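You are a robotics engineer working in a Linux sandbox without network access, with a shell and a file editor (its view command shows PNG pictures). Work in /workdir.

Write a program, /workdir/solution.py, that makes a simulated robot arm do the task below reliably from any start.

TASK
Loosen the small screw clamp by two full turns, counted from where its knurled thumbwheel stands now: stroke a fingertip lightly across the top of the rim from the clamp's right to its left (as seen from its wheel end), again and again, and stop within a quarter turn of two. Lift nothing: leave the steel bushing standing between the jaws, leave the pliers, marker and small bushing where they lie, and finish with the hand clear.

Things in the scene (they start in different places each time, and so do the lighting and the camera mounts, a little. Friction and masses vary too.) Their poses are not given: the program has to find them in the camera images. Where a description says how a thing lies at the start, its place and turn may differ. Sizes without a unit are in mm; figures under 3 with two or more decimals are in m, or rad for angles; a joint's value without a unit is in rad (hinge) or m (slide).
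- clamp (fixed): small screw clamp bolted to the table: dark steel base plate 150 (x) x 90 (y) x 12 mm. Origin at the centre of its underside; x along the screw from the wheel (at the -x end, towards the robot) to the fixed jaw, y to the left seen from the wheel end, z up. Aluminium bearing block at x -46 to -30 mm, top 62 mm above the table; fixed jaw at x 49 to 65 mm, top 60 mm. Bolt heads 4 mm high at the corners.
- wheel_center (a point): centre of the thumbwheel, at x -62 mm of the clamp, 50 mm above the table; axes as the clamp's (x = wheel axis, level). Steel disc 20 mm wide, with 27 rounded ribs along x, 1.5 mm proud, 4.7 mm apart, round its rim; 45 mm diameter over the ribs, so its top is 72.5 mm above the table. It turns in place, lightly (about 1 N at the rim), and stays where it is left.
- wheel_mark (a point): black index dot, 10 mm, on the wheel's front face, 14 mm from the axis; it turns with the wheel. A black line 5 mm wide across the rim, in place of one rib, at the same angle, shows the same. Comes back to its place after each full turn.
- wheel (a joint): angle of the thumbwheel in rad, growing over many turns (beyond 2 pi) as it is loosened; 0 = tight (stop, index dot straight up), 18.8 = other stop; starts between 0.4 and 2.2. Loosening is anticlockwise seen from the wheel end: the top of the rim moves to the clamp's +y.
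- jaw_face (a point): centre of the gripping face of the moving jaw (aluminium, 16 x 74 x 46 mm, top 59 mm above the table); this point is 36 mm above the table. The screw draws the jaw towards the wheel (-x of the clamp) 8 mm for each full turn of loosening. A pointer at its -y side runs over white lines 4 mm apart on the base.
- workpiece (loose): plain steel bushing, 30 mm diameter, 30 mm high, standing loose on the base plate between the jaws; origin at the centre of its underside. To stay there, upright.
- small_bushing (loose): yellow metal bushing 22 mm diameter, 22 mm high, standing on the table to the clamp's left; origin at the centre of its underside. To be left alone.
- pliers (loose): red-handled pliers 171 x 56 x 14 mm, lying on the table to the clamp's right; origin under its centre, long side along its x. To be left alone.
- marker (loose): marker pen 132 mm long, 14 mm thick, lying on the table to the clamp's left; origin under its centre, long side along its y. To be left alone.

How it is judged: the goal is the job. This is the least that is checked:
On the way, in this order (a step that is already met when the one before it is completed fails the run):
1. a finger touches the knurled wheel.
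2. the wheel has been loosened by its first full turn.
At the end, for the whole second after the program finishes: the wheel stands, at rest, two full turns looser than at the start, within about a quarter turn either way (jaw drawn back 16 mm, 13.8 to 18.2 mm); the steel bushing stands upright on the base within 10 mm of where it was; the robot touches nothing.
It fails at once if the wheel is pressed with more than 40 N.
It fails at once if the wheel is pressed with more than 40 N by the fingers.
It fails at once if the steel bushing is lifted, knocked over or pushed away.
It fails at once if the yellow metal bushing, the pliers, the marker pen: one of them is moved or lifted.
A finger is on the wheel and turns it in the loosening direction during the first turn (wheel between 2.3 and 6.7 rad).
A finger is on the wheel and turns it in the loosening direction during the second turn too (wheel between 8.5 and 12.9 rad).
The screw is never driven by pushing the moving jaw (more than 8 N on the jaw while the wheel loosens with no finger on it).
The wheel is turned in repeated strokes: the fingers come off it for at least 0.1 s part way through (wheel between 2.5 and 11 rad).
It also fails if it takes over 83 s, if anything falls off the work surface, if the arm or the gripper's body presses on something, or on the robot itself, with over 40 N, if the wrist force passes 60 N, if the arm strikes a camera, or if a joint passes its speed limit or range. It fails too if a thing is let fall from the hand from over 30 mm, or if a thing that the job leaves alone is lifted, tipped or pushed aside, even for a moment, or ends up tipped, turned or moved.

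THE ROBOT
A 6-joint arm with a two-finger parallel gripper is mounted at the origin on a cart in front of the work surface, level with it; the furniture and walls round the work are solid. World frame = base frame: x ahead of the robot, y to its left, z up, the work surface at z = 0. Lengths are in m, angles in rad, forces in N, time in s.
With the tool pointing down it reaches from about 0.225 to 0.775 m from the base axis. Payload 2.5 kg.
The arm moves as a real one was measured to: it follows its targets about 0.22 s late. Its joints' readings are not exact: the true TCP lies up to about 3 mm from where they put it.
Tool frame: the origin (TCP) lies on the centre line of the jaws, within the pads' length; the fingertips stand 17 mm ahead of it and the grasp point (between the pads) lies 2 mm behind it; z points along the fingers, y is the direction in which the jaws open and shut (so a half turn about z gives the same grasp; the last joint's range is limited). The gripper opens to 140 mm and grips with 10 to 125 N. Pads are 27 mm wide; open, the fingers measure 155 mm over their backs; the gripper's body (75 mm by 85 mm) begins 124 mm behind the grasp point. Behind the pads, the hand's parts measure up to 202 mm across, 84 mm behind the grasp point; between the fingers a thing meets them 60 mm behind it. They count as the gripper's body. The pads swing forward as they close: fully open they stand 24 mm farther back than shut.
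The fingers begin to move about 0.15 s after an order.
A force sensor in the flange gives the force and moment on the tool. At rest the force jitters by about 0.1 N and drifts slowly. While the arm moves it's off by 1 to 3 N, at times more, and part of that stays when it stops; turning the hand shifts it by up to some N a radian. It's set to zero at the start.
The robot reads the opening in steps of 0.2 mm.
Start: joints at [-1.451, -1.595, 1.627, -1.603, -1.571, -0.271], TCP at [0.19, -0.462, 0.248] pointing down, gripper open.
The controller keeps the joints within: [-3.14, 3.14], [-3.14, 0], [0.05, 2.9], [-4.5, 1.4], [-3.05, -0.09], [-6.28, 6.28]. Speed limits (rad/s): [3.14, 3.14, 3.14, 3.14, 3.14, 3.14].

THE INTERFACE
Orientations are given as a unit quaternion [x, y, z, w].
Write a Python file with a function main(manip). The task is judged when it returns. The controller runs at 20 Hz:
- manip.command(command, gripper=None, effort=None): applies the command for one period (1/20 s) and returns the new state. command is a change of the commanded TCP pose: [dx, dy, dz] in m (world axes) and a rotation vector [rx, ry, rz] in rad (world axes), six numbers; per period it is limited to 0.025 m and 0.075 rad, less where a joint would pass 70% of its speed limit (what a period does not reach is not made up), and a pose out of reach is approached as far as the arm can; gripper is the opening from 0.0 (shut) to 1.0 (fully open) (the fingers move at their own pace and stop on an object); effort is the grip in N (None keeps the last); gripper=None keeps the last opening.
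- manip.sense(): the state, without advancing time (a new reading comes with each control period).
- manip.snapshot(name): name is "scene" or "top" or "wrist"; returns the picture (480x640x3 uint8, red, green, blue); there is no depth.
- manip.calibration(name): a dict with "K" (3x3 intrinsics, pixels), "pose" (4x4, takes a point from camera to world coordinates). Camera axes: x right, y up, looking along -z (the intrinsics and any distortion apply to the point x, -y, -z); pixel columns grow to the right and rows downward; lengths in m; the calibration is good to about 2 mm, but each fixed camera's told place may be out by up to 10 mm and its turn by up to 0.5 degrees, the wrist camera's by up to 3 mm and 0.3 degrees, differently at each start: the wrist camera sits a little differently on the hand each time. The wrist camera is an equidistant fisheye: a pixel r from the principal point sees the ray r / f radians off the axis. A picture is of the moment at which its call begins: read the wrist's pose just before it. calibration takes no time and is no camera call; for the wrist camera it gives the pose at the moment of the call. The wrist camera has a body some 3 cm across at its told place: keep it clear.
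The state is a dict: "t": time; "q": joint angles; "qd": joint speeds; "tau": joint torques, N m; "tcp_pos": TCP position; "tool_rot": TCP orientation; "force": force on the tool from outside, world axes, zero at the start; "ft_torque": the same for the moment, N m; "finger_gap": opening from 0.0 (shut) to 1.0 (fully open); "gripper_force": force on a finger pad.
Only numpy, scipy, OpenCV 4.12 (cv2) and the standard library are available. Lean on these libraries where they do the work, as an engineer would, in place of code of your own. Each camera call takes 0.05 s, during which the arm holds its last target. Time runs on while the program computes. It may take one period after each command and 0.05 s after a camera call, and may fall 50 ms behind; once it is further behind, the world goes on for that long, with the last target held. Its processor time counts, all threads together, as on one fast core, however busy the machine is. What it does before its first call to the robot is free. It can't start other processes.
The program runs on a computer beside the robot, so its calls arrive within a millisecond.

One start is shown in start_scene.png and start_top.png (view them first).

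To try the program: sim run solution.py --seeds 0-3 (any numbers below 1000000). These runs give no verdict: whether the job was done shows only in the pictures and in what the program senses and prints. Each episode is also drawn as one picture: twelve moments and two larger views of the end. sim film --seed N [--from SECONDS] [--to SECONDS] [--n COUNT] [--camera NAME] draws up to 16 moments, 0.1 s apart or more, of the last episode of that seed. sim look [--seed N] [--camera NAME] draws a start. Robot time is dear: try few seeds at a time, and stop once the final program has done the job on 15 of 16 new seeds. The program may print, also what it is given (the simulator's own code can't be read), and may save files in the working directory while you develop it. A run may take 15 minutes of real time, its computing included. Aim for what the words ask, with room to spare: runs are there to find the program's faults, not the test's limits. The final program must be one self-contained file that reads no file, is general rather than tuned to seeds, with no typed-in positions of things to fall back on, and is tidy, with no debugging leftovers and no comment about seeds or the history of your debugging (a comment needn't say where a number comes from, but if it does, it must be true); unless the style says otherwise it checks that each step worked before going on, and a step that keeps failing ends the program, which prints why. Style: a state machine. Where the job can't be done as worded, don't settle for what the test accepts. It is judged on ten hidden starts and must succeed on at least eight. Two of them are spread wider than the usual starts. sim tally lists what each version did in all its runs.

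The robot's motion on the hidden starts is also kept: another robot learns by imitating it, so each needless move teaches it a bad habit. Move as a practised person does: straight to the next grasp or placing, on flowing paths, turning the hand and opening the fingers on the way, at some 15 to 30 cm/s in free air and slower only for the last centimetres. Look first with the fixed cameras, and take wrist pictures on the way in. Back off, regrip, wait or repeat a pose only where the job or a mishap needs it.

View /workdir/start_scene.png

View /workdir/start_top.png

```bash
cd /workdir; ls -la; sim --help; sim run --help; sim look --help; sim film --help; nproc; python3 -V
```

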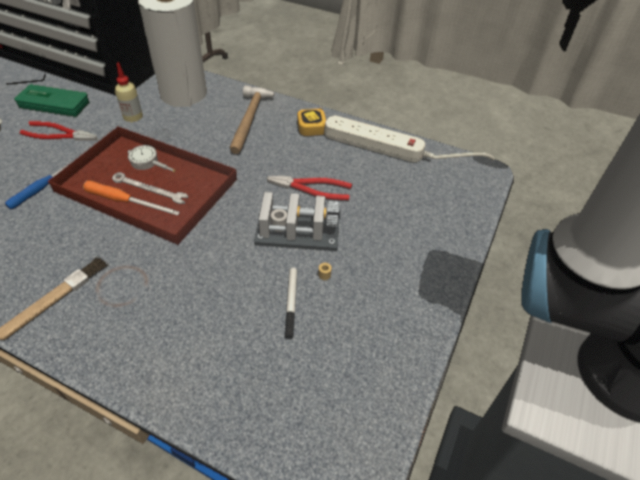

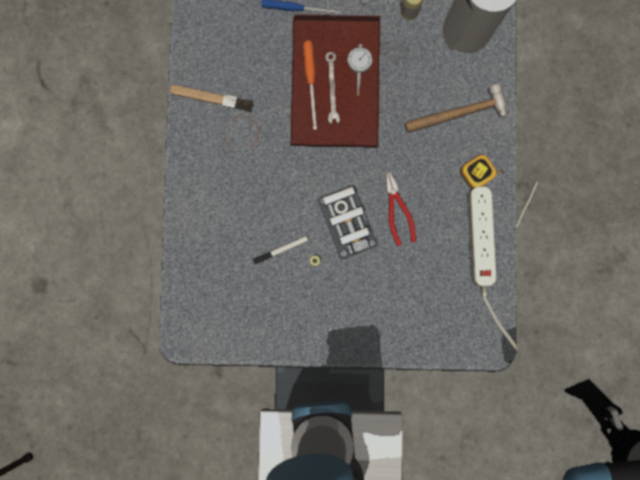

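```text
total 772
drwxr-xr-x  3 agent agent   4096 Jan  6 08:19 .
drwxr-xr-x 23 root  root    4096 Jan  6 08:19 ..
drwxr-xr-x  2 agent agent   4096 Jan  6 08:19 pics
-rw-r--r--  1 agent agent 388585 Jan  1  1970 start_scene.png
-rw-r--r--  1 agent agent 385420 Jan  1  1970 start_top.png
usage: sim [-h] {run,look,film,tally} ...

positional arguments:
  {run,look,film,tally}

options:
  -h, --help            show this help message and exit
usage: sim run [-h] [--seeds SEEDS] [--film] program

positional arguments:
  program

options:
  -h, --help     show this help message and exit
  --seeds SEEDS
  --film
usage: sim look [-h] [--seed SEED] [--camera CAMERA]

options:
  -h, --help       show this help message and exit
  --seed SEED
  --camera CAMERA
usage: sim film [-h] [--seed SEED] [--from START] [--to STOP] [--n N]
                [--camera CAMERA]

options:
  -h, --help       show this help message and exit
  --seed SEED
  --from START
  --to STOP
  --n N
  --camera CAMERA
4
Python 3.13.15
```

```bash
cd /workdir; mkdir -p dev; cat > dev/cap.py <<'E'
import numpy as np, cv2, pickle, time, os
def main(manip):
    s=manip.sense(); print(s)
    d={'s':s}
    for n in ['top','scene','wrist']:
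        c=manip.calibration(n); im=manip.snapshot(n)
        d[n]=(c,im); print(n,c)
    k=len([f for f in os.listdir('dev') if f.startswith('cap_')])
    pickle.dump(d,open('dev/cap_%d.pkl'%k,'wb'))
E
sim run dev/cap.py --seeds 0; ls dev pics; sim tally
```

```bash
cd /workdir; sim look --seed 1 --camera top; sim look --seed 1 --camera wrist; sim look --seed 2; ls pics; python3 -c "import cv2,scipy,numpy;print(cv2.__version__,scipy.__version__,numpy.__version__)"; pip list 2>/dev/null
```

```text
seed 0: ran (1.45 s)
  peaks (forces smoothed over 0.04 s; joint_speed as a share of its limit): {'wrist_N': 0.03, 'joint_speed': 0.0}
  printed:
    {'t': 0.0, 'q': array([-1.451304, -1.5945  ,  1.6272  , -1.6035  , -1.5708  , -0.271308]), 'qd': array([ 0.00037791, -0.0001196 , -0.00042379,  0.00036504, -0.000343  ,
           -0.00017009]), 'tau': array([ 6.49925136e-03, -2.25468719e+01, -2.37058834e+01, -2.64538032e+00,
           -2.64825233e-03,  3.21038306e-03]), 'tcp_pos': array([ 0.19046807, -0.46230977,  0.24819886]), 'tool_rot': array([ 8.30941792e-01, -5.56359361e-01, -1.96969802e-07,  2.58986887e-06]), 'force': array([0., 0., 0.]), 'ft_torque': array([-4.01364811e-05, -5.64733112e-04,  3.41612933e-04]), 'gripper_force': 0.0, 'finger_gap': 0.9997499999999999}
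    top {'K': array([[614.82269396,   0.        , 320.99258252],
           [  0.        , 614.82269396, 236.82847821],
           [  0.        ,   0.        ,   1.        ]]), 'pose': array([[-1.57702751e-04,  9.98039099e-01, -6.25933863e-02,
             4.49836031e-01],
           [-9.99999268e-01, -8.23075259e-05,  1.20710049e-03,
             4.39821491e-02],
           [ 1.19958157e-03,  6.25935308e-02,  9.98038381e-01,
             1.38157836e+00],
           [ 0.00000000e+00,  0.00000000e+00,  0.00000000e+00,
             1.00000000e+00]])}
    scene {'K': array([[511.54864507,   0.        , 310.54275293],
           [  0.        , 511.54864507, 236.22561243],
           [  0.        ,   0.        ,   1.        ]]), 'pose': array([[-0.91931054,  0.28426948, -0.27213782,  0.26848781],
           [-0.39321714, -0.69122922,  0.60628578,  0.51746434],
           [-0.01576107,  0.66437417,  0.74723394,  0.69112535],
           [ 0.        ,  0.        ,  0.        ,  1.        ]])}
    wrist {'K': array([[371.64829954,   0.        , 316.20181264],
           [  0.        , 371.64829954, 240.13262713],
           [  0.        ,   0.        ,   1.        ]]), 'pose': array([[-9.24597784e-01,  3.72899464e-01,  7.78776382e-02,
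             2.31612413e-01],
           [-3.80944774e-01, -9.05002682e-01, -1.89344197e-01,
            -5.17327273e-01],
           [-1.26878164e-04, -2.04734304e-01,  9.78817577e-01,
             4.55130108e-01],
           [ 0.00000000e+00,  0.00000000e+00,  0.00000000e+00,
             1.00000000e+00]])}
1 run
dev:
cap.py
cap_0.pkl

pics:
version 1, dev/cap.py: 1 runs, on seeds 0; peak wrist force 0 N, highest fall 0 mm, largest shift of a thing to be left alone 0 mm
The program as it stands hasn't run.
```

```text
picture: /workdir/pics/look_1.png
picture: /workdir/pics/look_2.png
picture: /workdir/pics/look_3.png
look_1.png
look_2.png
look_3.png
4.12.0 1.16.1 2.3.5
```

View /workdir/pics/look_1.png

View /workdir/pics/look_2.png

View /workdir/pics/look_3.png

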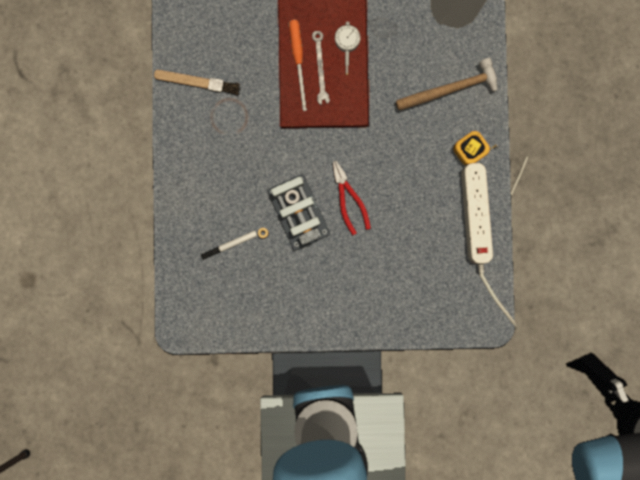

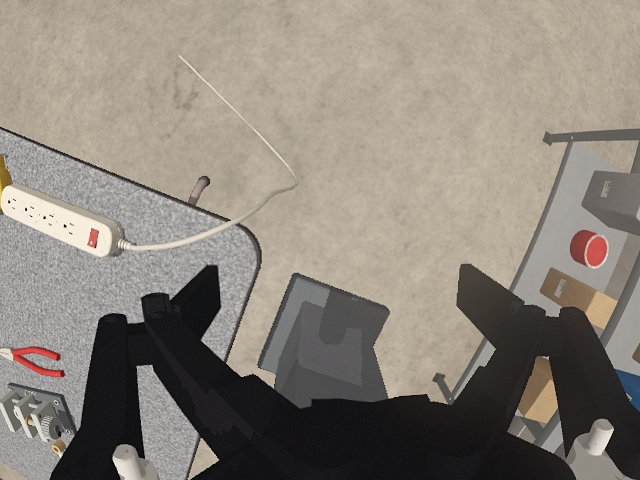

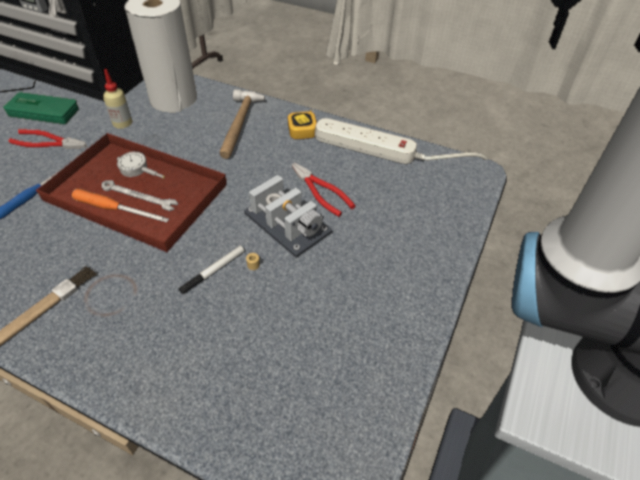

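```bash
cd /workdir; for s in $(seq 0 15); do f=$(sim look --seed $s --camera top | awk '{print $2}'); cp $f dev/top_$s.png; done
python3 - <<'E'
import cv2,numpy as np,pickle
from scipy.spatial.transform import Rotation as R
ims=[cv2.resize(cv2.imread(f'dev/top_{s}.png')[130:330,220:440],None,fx=1.8,fy=1.8,interpolation=cv2.INTER_CUBIC) for s in range(16)]
cv2.imwrite('dev/m.png',np.vstack([np.hstack(ims[i*4:i*4+4]) for i in range(4)]))
d=pickle.load(open('dev/cap_0.pkl','rb'))
s=d['s'];T=np.eye(4);T[:3,:3]=R.from_quat(s['tool_rot']).as_matrix();T[:3,3]=s['tcp_pos']
np.set_printoptions(precision=4,suppress=True)
print(T);print(np.linalg.inv(T)@d['wrist'][0]['pose']); print(d['top'][0].keys())
E
```

View /workdir/dev/m.png

```text
[[ 0.3809 -0.9246 -0.      0.1905]
 [-0.9246 -0.3809 -0.     -0.4623]
 [ 0.      0.     -1.      0.2482]
 [ 0.      0.      0.      1.    ]]
[[ 0.      0.9788  0.2047  0.0665]
 [ 1.     -0.      0.0001 -0.0171]
 [ 0.0001  0.2047 -0.9788 -0.2069]
 [ 0.      0.      0.      1.    ]]
dict_keys(['K', 'pose'])
```

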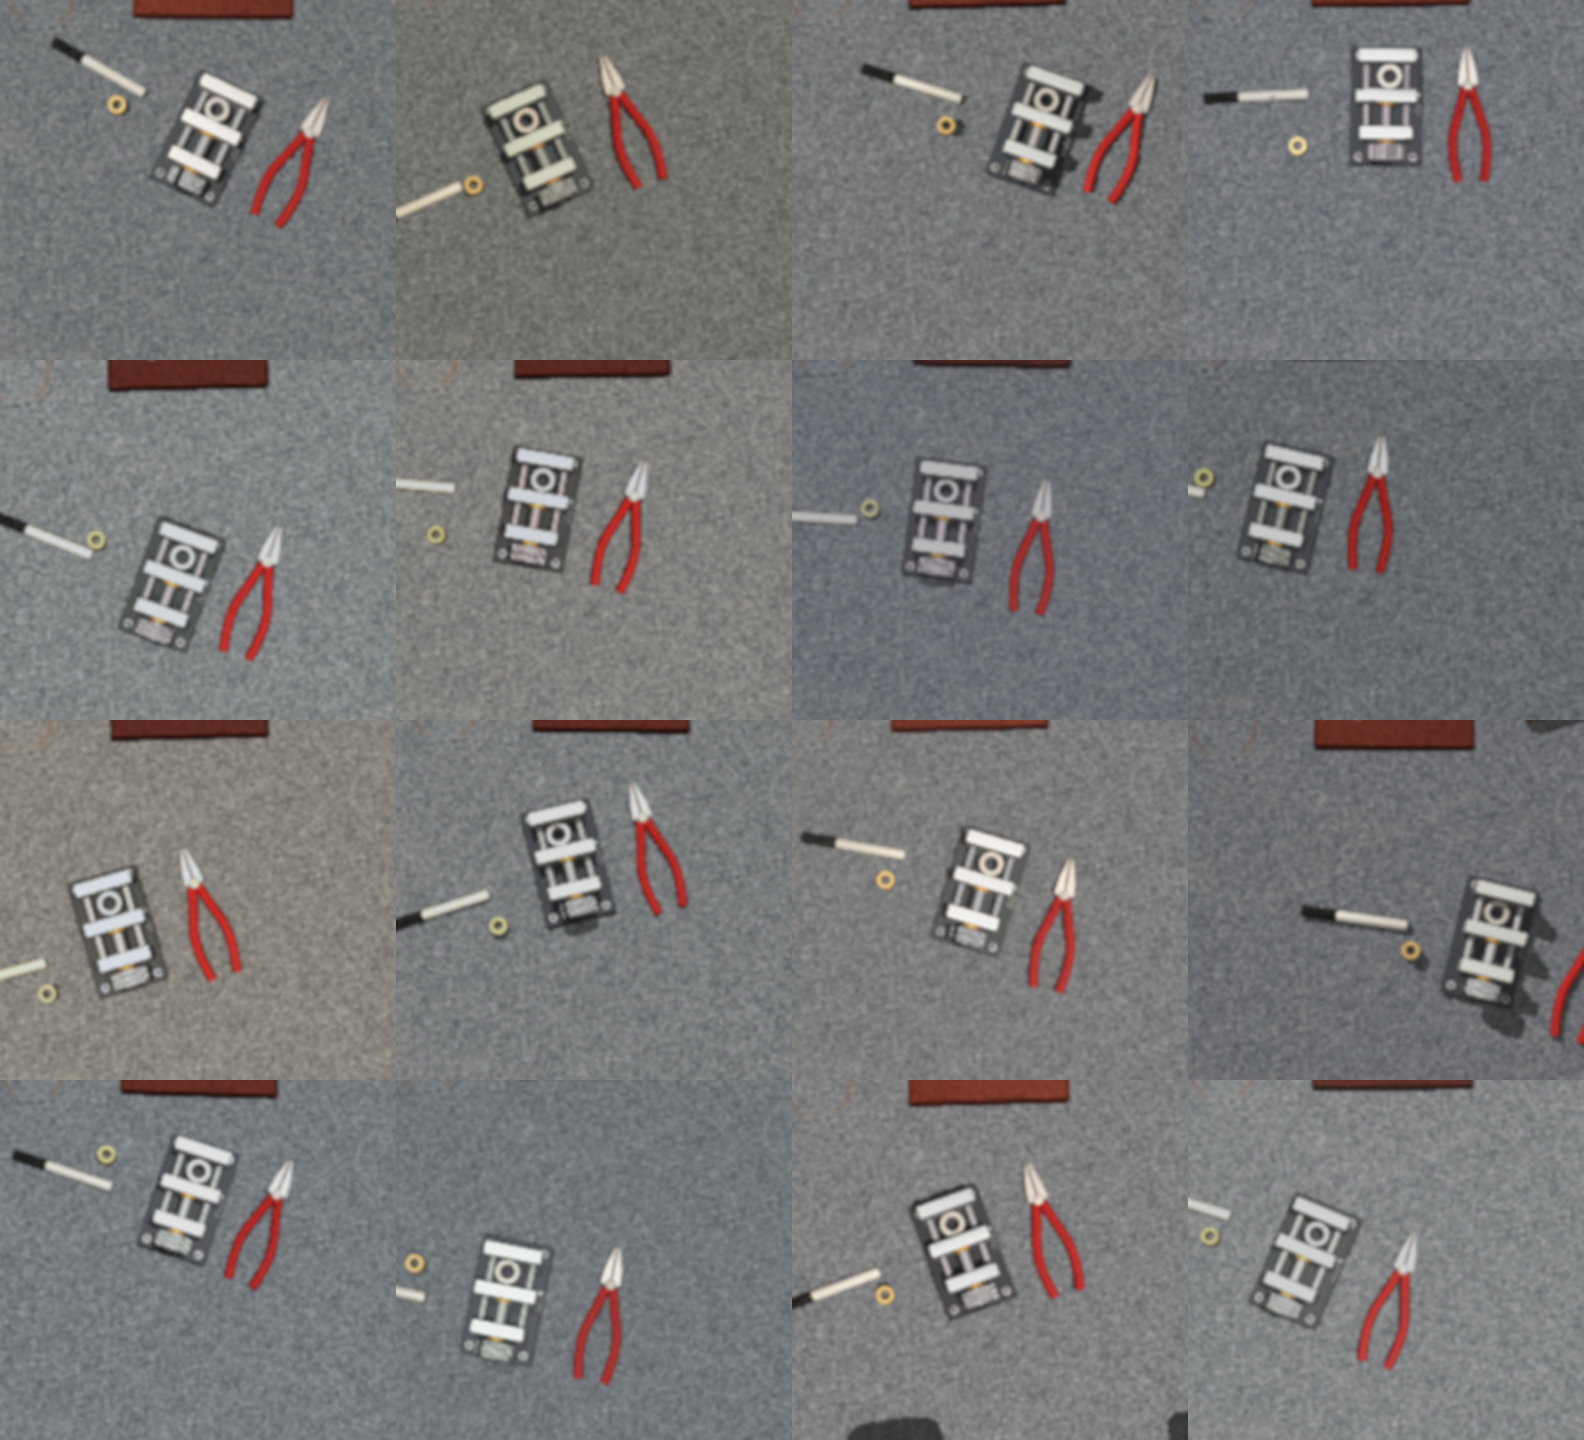

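```bash
cd /workdir; cat > dev/lib.py <<'E'
import numpy as np, cv2, pickle, os
from scipy.spatial.transform import Rotation as Rot
cv2.setNumThreads(1)
def project(cal, pts, fisheye=False):
    T=cal['pose'];K=cal['K']
    p=((pts-T[:3,3])@T[:3,:3])*[1,-1,-1]
    if fisheye:
        r=np.hypot(p[...,0],p[...,1])+1e-12
        s=np.arctan2(r,p[...,2])/r
    else: s=1/p[...,2]
    return np.stack([K[0,0]*p[...,0]*s+K[0,2],K[1,1]*p[...,1]*s+K[1,2]],-1)
def template(yaw,res=0.002,n=45):
    g=np.arange(-n*2,n*2+1)*res/2
    X,Y=np.meshgrid(g,g,indexing='ij')
    x=np.cos(yaw)*X+np.sin(yaw)*Y; y=-np.sin(yaw)*X+np.cos(yaw)*Y
    t=np.full(x.shape,0.45,np.float32)
    def box(x0,x1,w,v): t[(x>x0)&(x<x1)&(abs(y)<w)]=v
    box(-.073,.073,.043,.22); box(-.072,-.052,.022,.55)
    box(-.046,-.030,.032,.85); box(.049,.065,.037,.85); box(-.001,.015,.037,.85)
    r=np.hypot(x-.033,y); t[(r<.015)&(r>.008)]=.65
    t=cv2.GaussianBlur(t,(0,0),2.5)[::2,::2]
    return np.ascontiguousarray(t)
YAWS=np.radians(np.arange(-80,81,5)); TM=[template(a) for a in YAWS]
def coarse(im,cal):
    xs=np.arange(.15,.9,.002); ys=np.arange(-.45,.45,.002)
    P=np.stack([*np.meshgrid(xs,ys,indexing='ij'),np.full((len(xs),len(ys)),.06)],-1)
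    uv=project(cal,P).astype(np.float32)
    g=cv2.remap(im.min(2).astype(np.float32),uv,None,cv2.INTER_LINEAR,borderMode=cv2.BORDER_REPLICATE)
    out=[]
    for a,t in zip(YAWS,TM):
        m=cv2.matchTemplate(g,t,cv2.TM_CCOEFF_NORMED); _,v,_,l=cv2.minMaxLoc(m)
        out.append((v,xs[l[1]+45],ys[l[0]+45],a))
    b=max(out)
    sec=max([o[0] for o in out if np.hypot(o[1]-b[1],o[2]-b[2])>.02],default=0)
    return b+(sec,)
class Arm:
    def __init__(s,m):
        s.m=m; s.s=m.sense(); s.p=s.s['tcp_pos'].copy(); s.R=Rot.from_quat(s.s['tool_rot']); s.log=[]; s.shots=[]
    def step(s,p,R=None,**k):
        R=s.R if R is None else R
        s.s=s.m.command(np.r_[p-s.p,(R*s.R.inv()).as_rotvec()],**k); s.p=np.array(p); s.R=R
        s.log.append(dict(s.s,cmd=s.p)); return s.s
    def move(s,p,R,T,**k):
        p0=s.p.copy();R0=s.R;rv=(R*R0.inv()).as_rotvec();n=int(T*20)
        for i in range(1,n+1):
            u=i/n;u=u*u*(3-2*u)
            s.step(p0+(p-p0)*u,Rot.from_rotvec(rv*u)*R0,**k)
    def wait(s,T):
        for i in range(int(T*20)): s.step(s.p)
    def shot(s,name='wrist'):
        st=s.m.sense();c=s.m.calibration(name);im=s.m.snapshot(name); s.shots.append((name,st,c,im)); return im,c
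    def dump(s,tag,**k):
        n=len([f for f in os.listdir('dev') if f.startswith(tag+'_') and f.endswith('pkl')])
        pickle.dump(dict(log=s.log,shots=s.shots,**k),open('dev/%s_%d.pkl'%(tag,n),'wb'))
def toolR(yaw,spin,tilt):
    return Rot.from_euler('z',yaw)*Rot.from_euler('y',-tilt)*Rot.from_euler('z',spin)*Rot.from_euler('x',np.pi)
E
cat > dev/e1_body.py <<'E'
def main(m):
    a=Arm(m); im,c=a.shot('top'); a.shot('scene'); v,x,y,yaw,_=coarse(im,c); print(v,x,y,yaw,m.sense()['t'])
    C=Rot.from_euler('z',yaw); W=lambda *p: np.array([x,y,0])+C.apply(p)
    d=np.radians
    a.move(W(-.062,0,.16),toolR(yaw,d(-90),0),3,gripper=0.0,effort=40); a.wait(.6); a.shot()
    a.move(W(-.07,.02,.105),toolR(yaw,d(-90),d(25)),1.2); a.wait(.6); a.shot(); a.shot('scene')
    a.move(W(-.08,0,.16),toolR(yaw,d(-180),d(0)),2); a.wait(.6); a.shot()
    a.move(W(-.062,.02,.105),toolR(yaw,d(-180),d(0)),1); a.wait(.6); a.shot(); a.shot('scene')
    a.move(W(-.068,.02,.105),toolR(yaw,d(-180),d(15)),1); a.wait(.6); a.shot()
    a.move(W(-.068,-.02,.105),toolR(yaw,d(-180),d(15)),1); a.wait(.6); a.shot()
    a.dump('e1',pose=(x,y,yaw))
E
python3 - <<'E'
import sys;sys.path.insert(0,'dev')
from lib import *
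import time
c=pickle.load(open('dev/cap_0.pkl','rb'))['top'][0]
for s in range(16):
    t=time.time();print(s,np.round(coarse(cv2.imread(f'dev/top_{s}.png'),c),3),round(time.time()-t,3))
E
cat dev/lib.py dev/e1_body.py > dev/e1.py; sim run dev/e1.py --seeds 0
```

```text
0 [ 0.743  0.606  0.012 -0.436  0.279] 0.096
1 [0.806 0.592 0.094 0.436 0.278] 0.086
2 [ 0.726  0.616 -0.036 -0.349  0.299] 0.086
3 [0.739 0.644 0.024 0.    0.312] 0.086
4 [ 0.775  0.498  0.054 -0.349  0.347] 0.086
5 [ 0.753  0.592  0.092 -0.175  0.288] 0.086
6 [ 0.753  0.578  0.08  -0.175  0.303] 0.09
7 [ 0.762  0.594  0.148 -0.262  0.258] 0.096
8 [0.756 0.514 0.122 0.262 0.269] 0.092
9 [0.738 0.6   0.058 0.262 0.253] 0.085
10 [ 0.745  0.564  0.034 -0.262  0.293] 0.085
11 [ 0.708  0.502 -0.104 -0.262  0.333] 0.099
12 [ 0.706  0.628  0.034 -0.349  0.317] 0.093
13 [ 0.778  0.502  0.132 -0.175  0.27 ] 0.1
14 [0.804 0.562 0.058 0.349 0.32 ] 0.095
15 [ 0.729  0.552  0.122 -0.436  0.28 ] 0.086
seed 0: ran (14.6 s)
  peaks (forces smoothed over 0.04 s; joint_speed as a share of its limit): {'wrist_N': 0.51, 'joint_speed': 0.36}
  printed:
    0.743148922920227 0.6060000000000004 0.0120000000000004 -0.4363323129985824 0.1
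seed 0 drawn, picture: /workdir/pics/film_2_0.png
1 run
```

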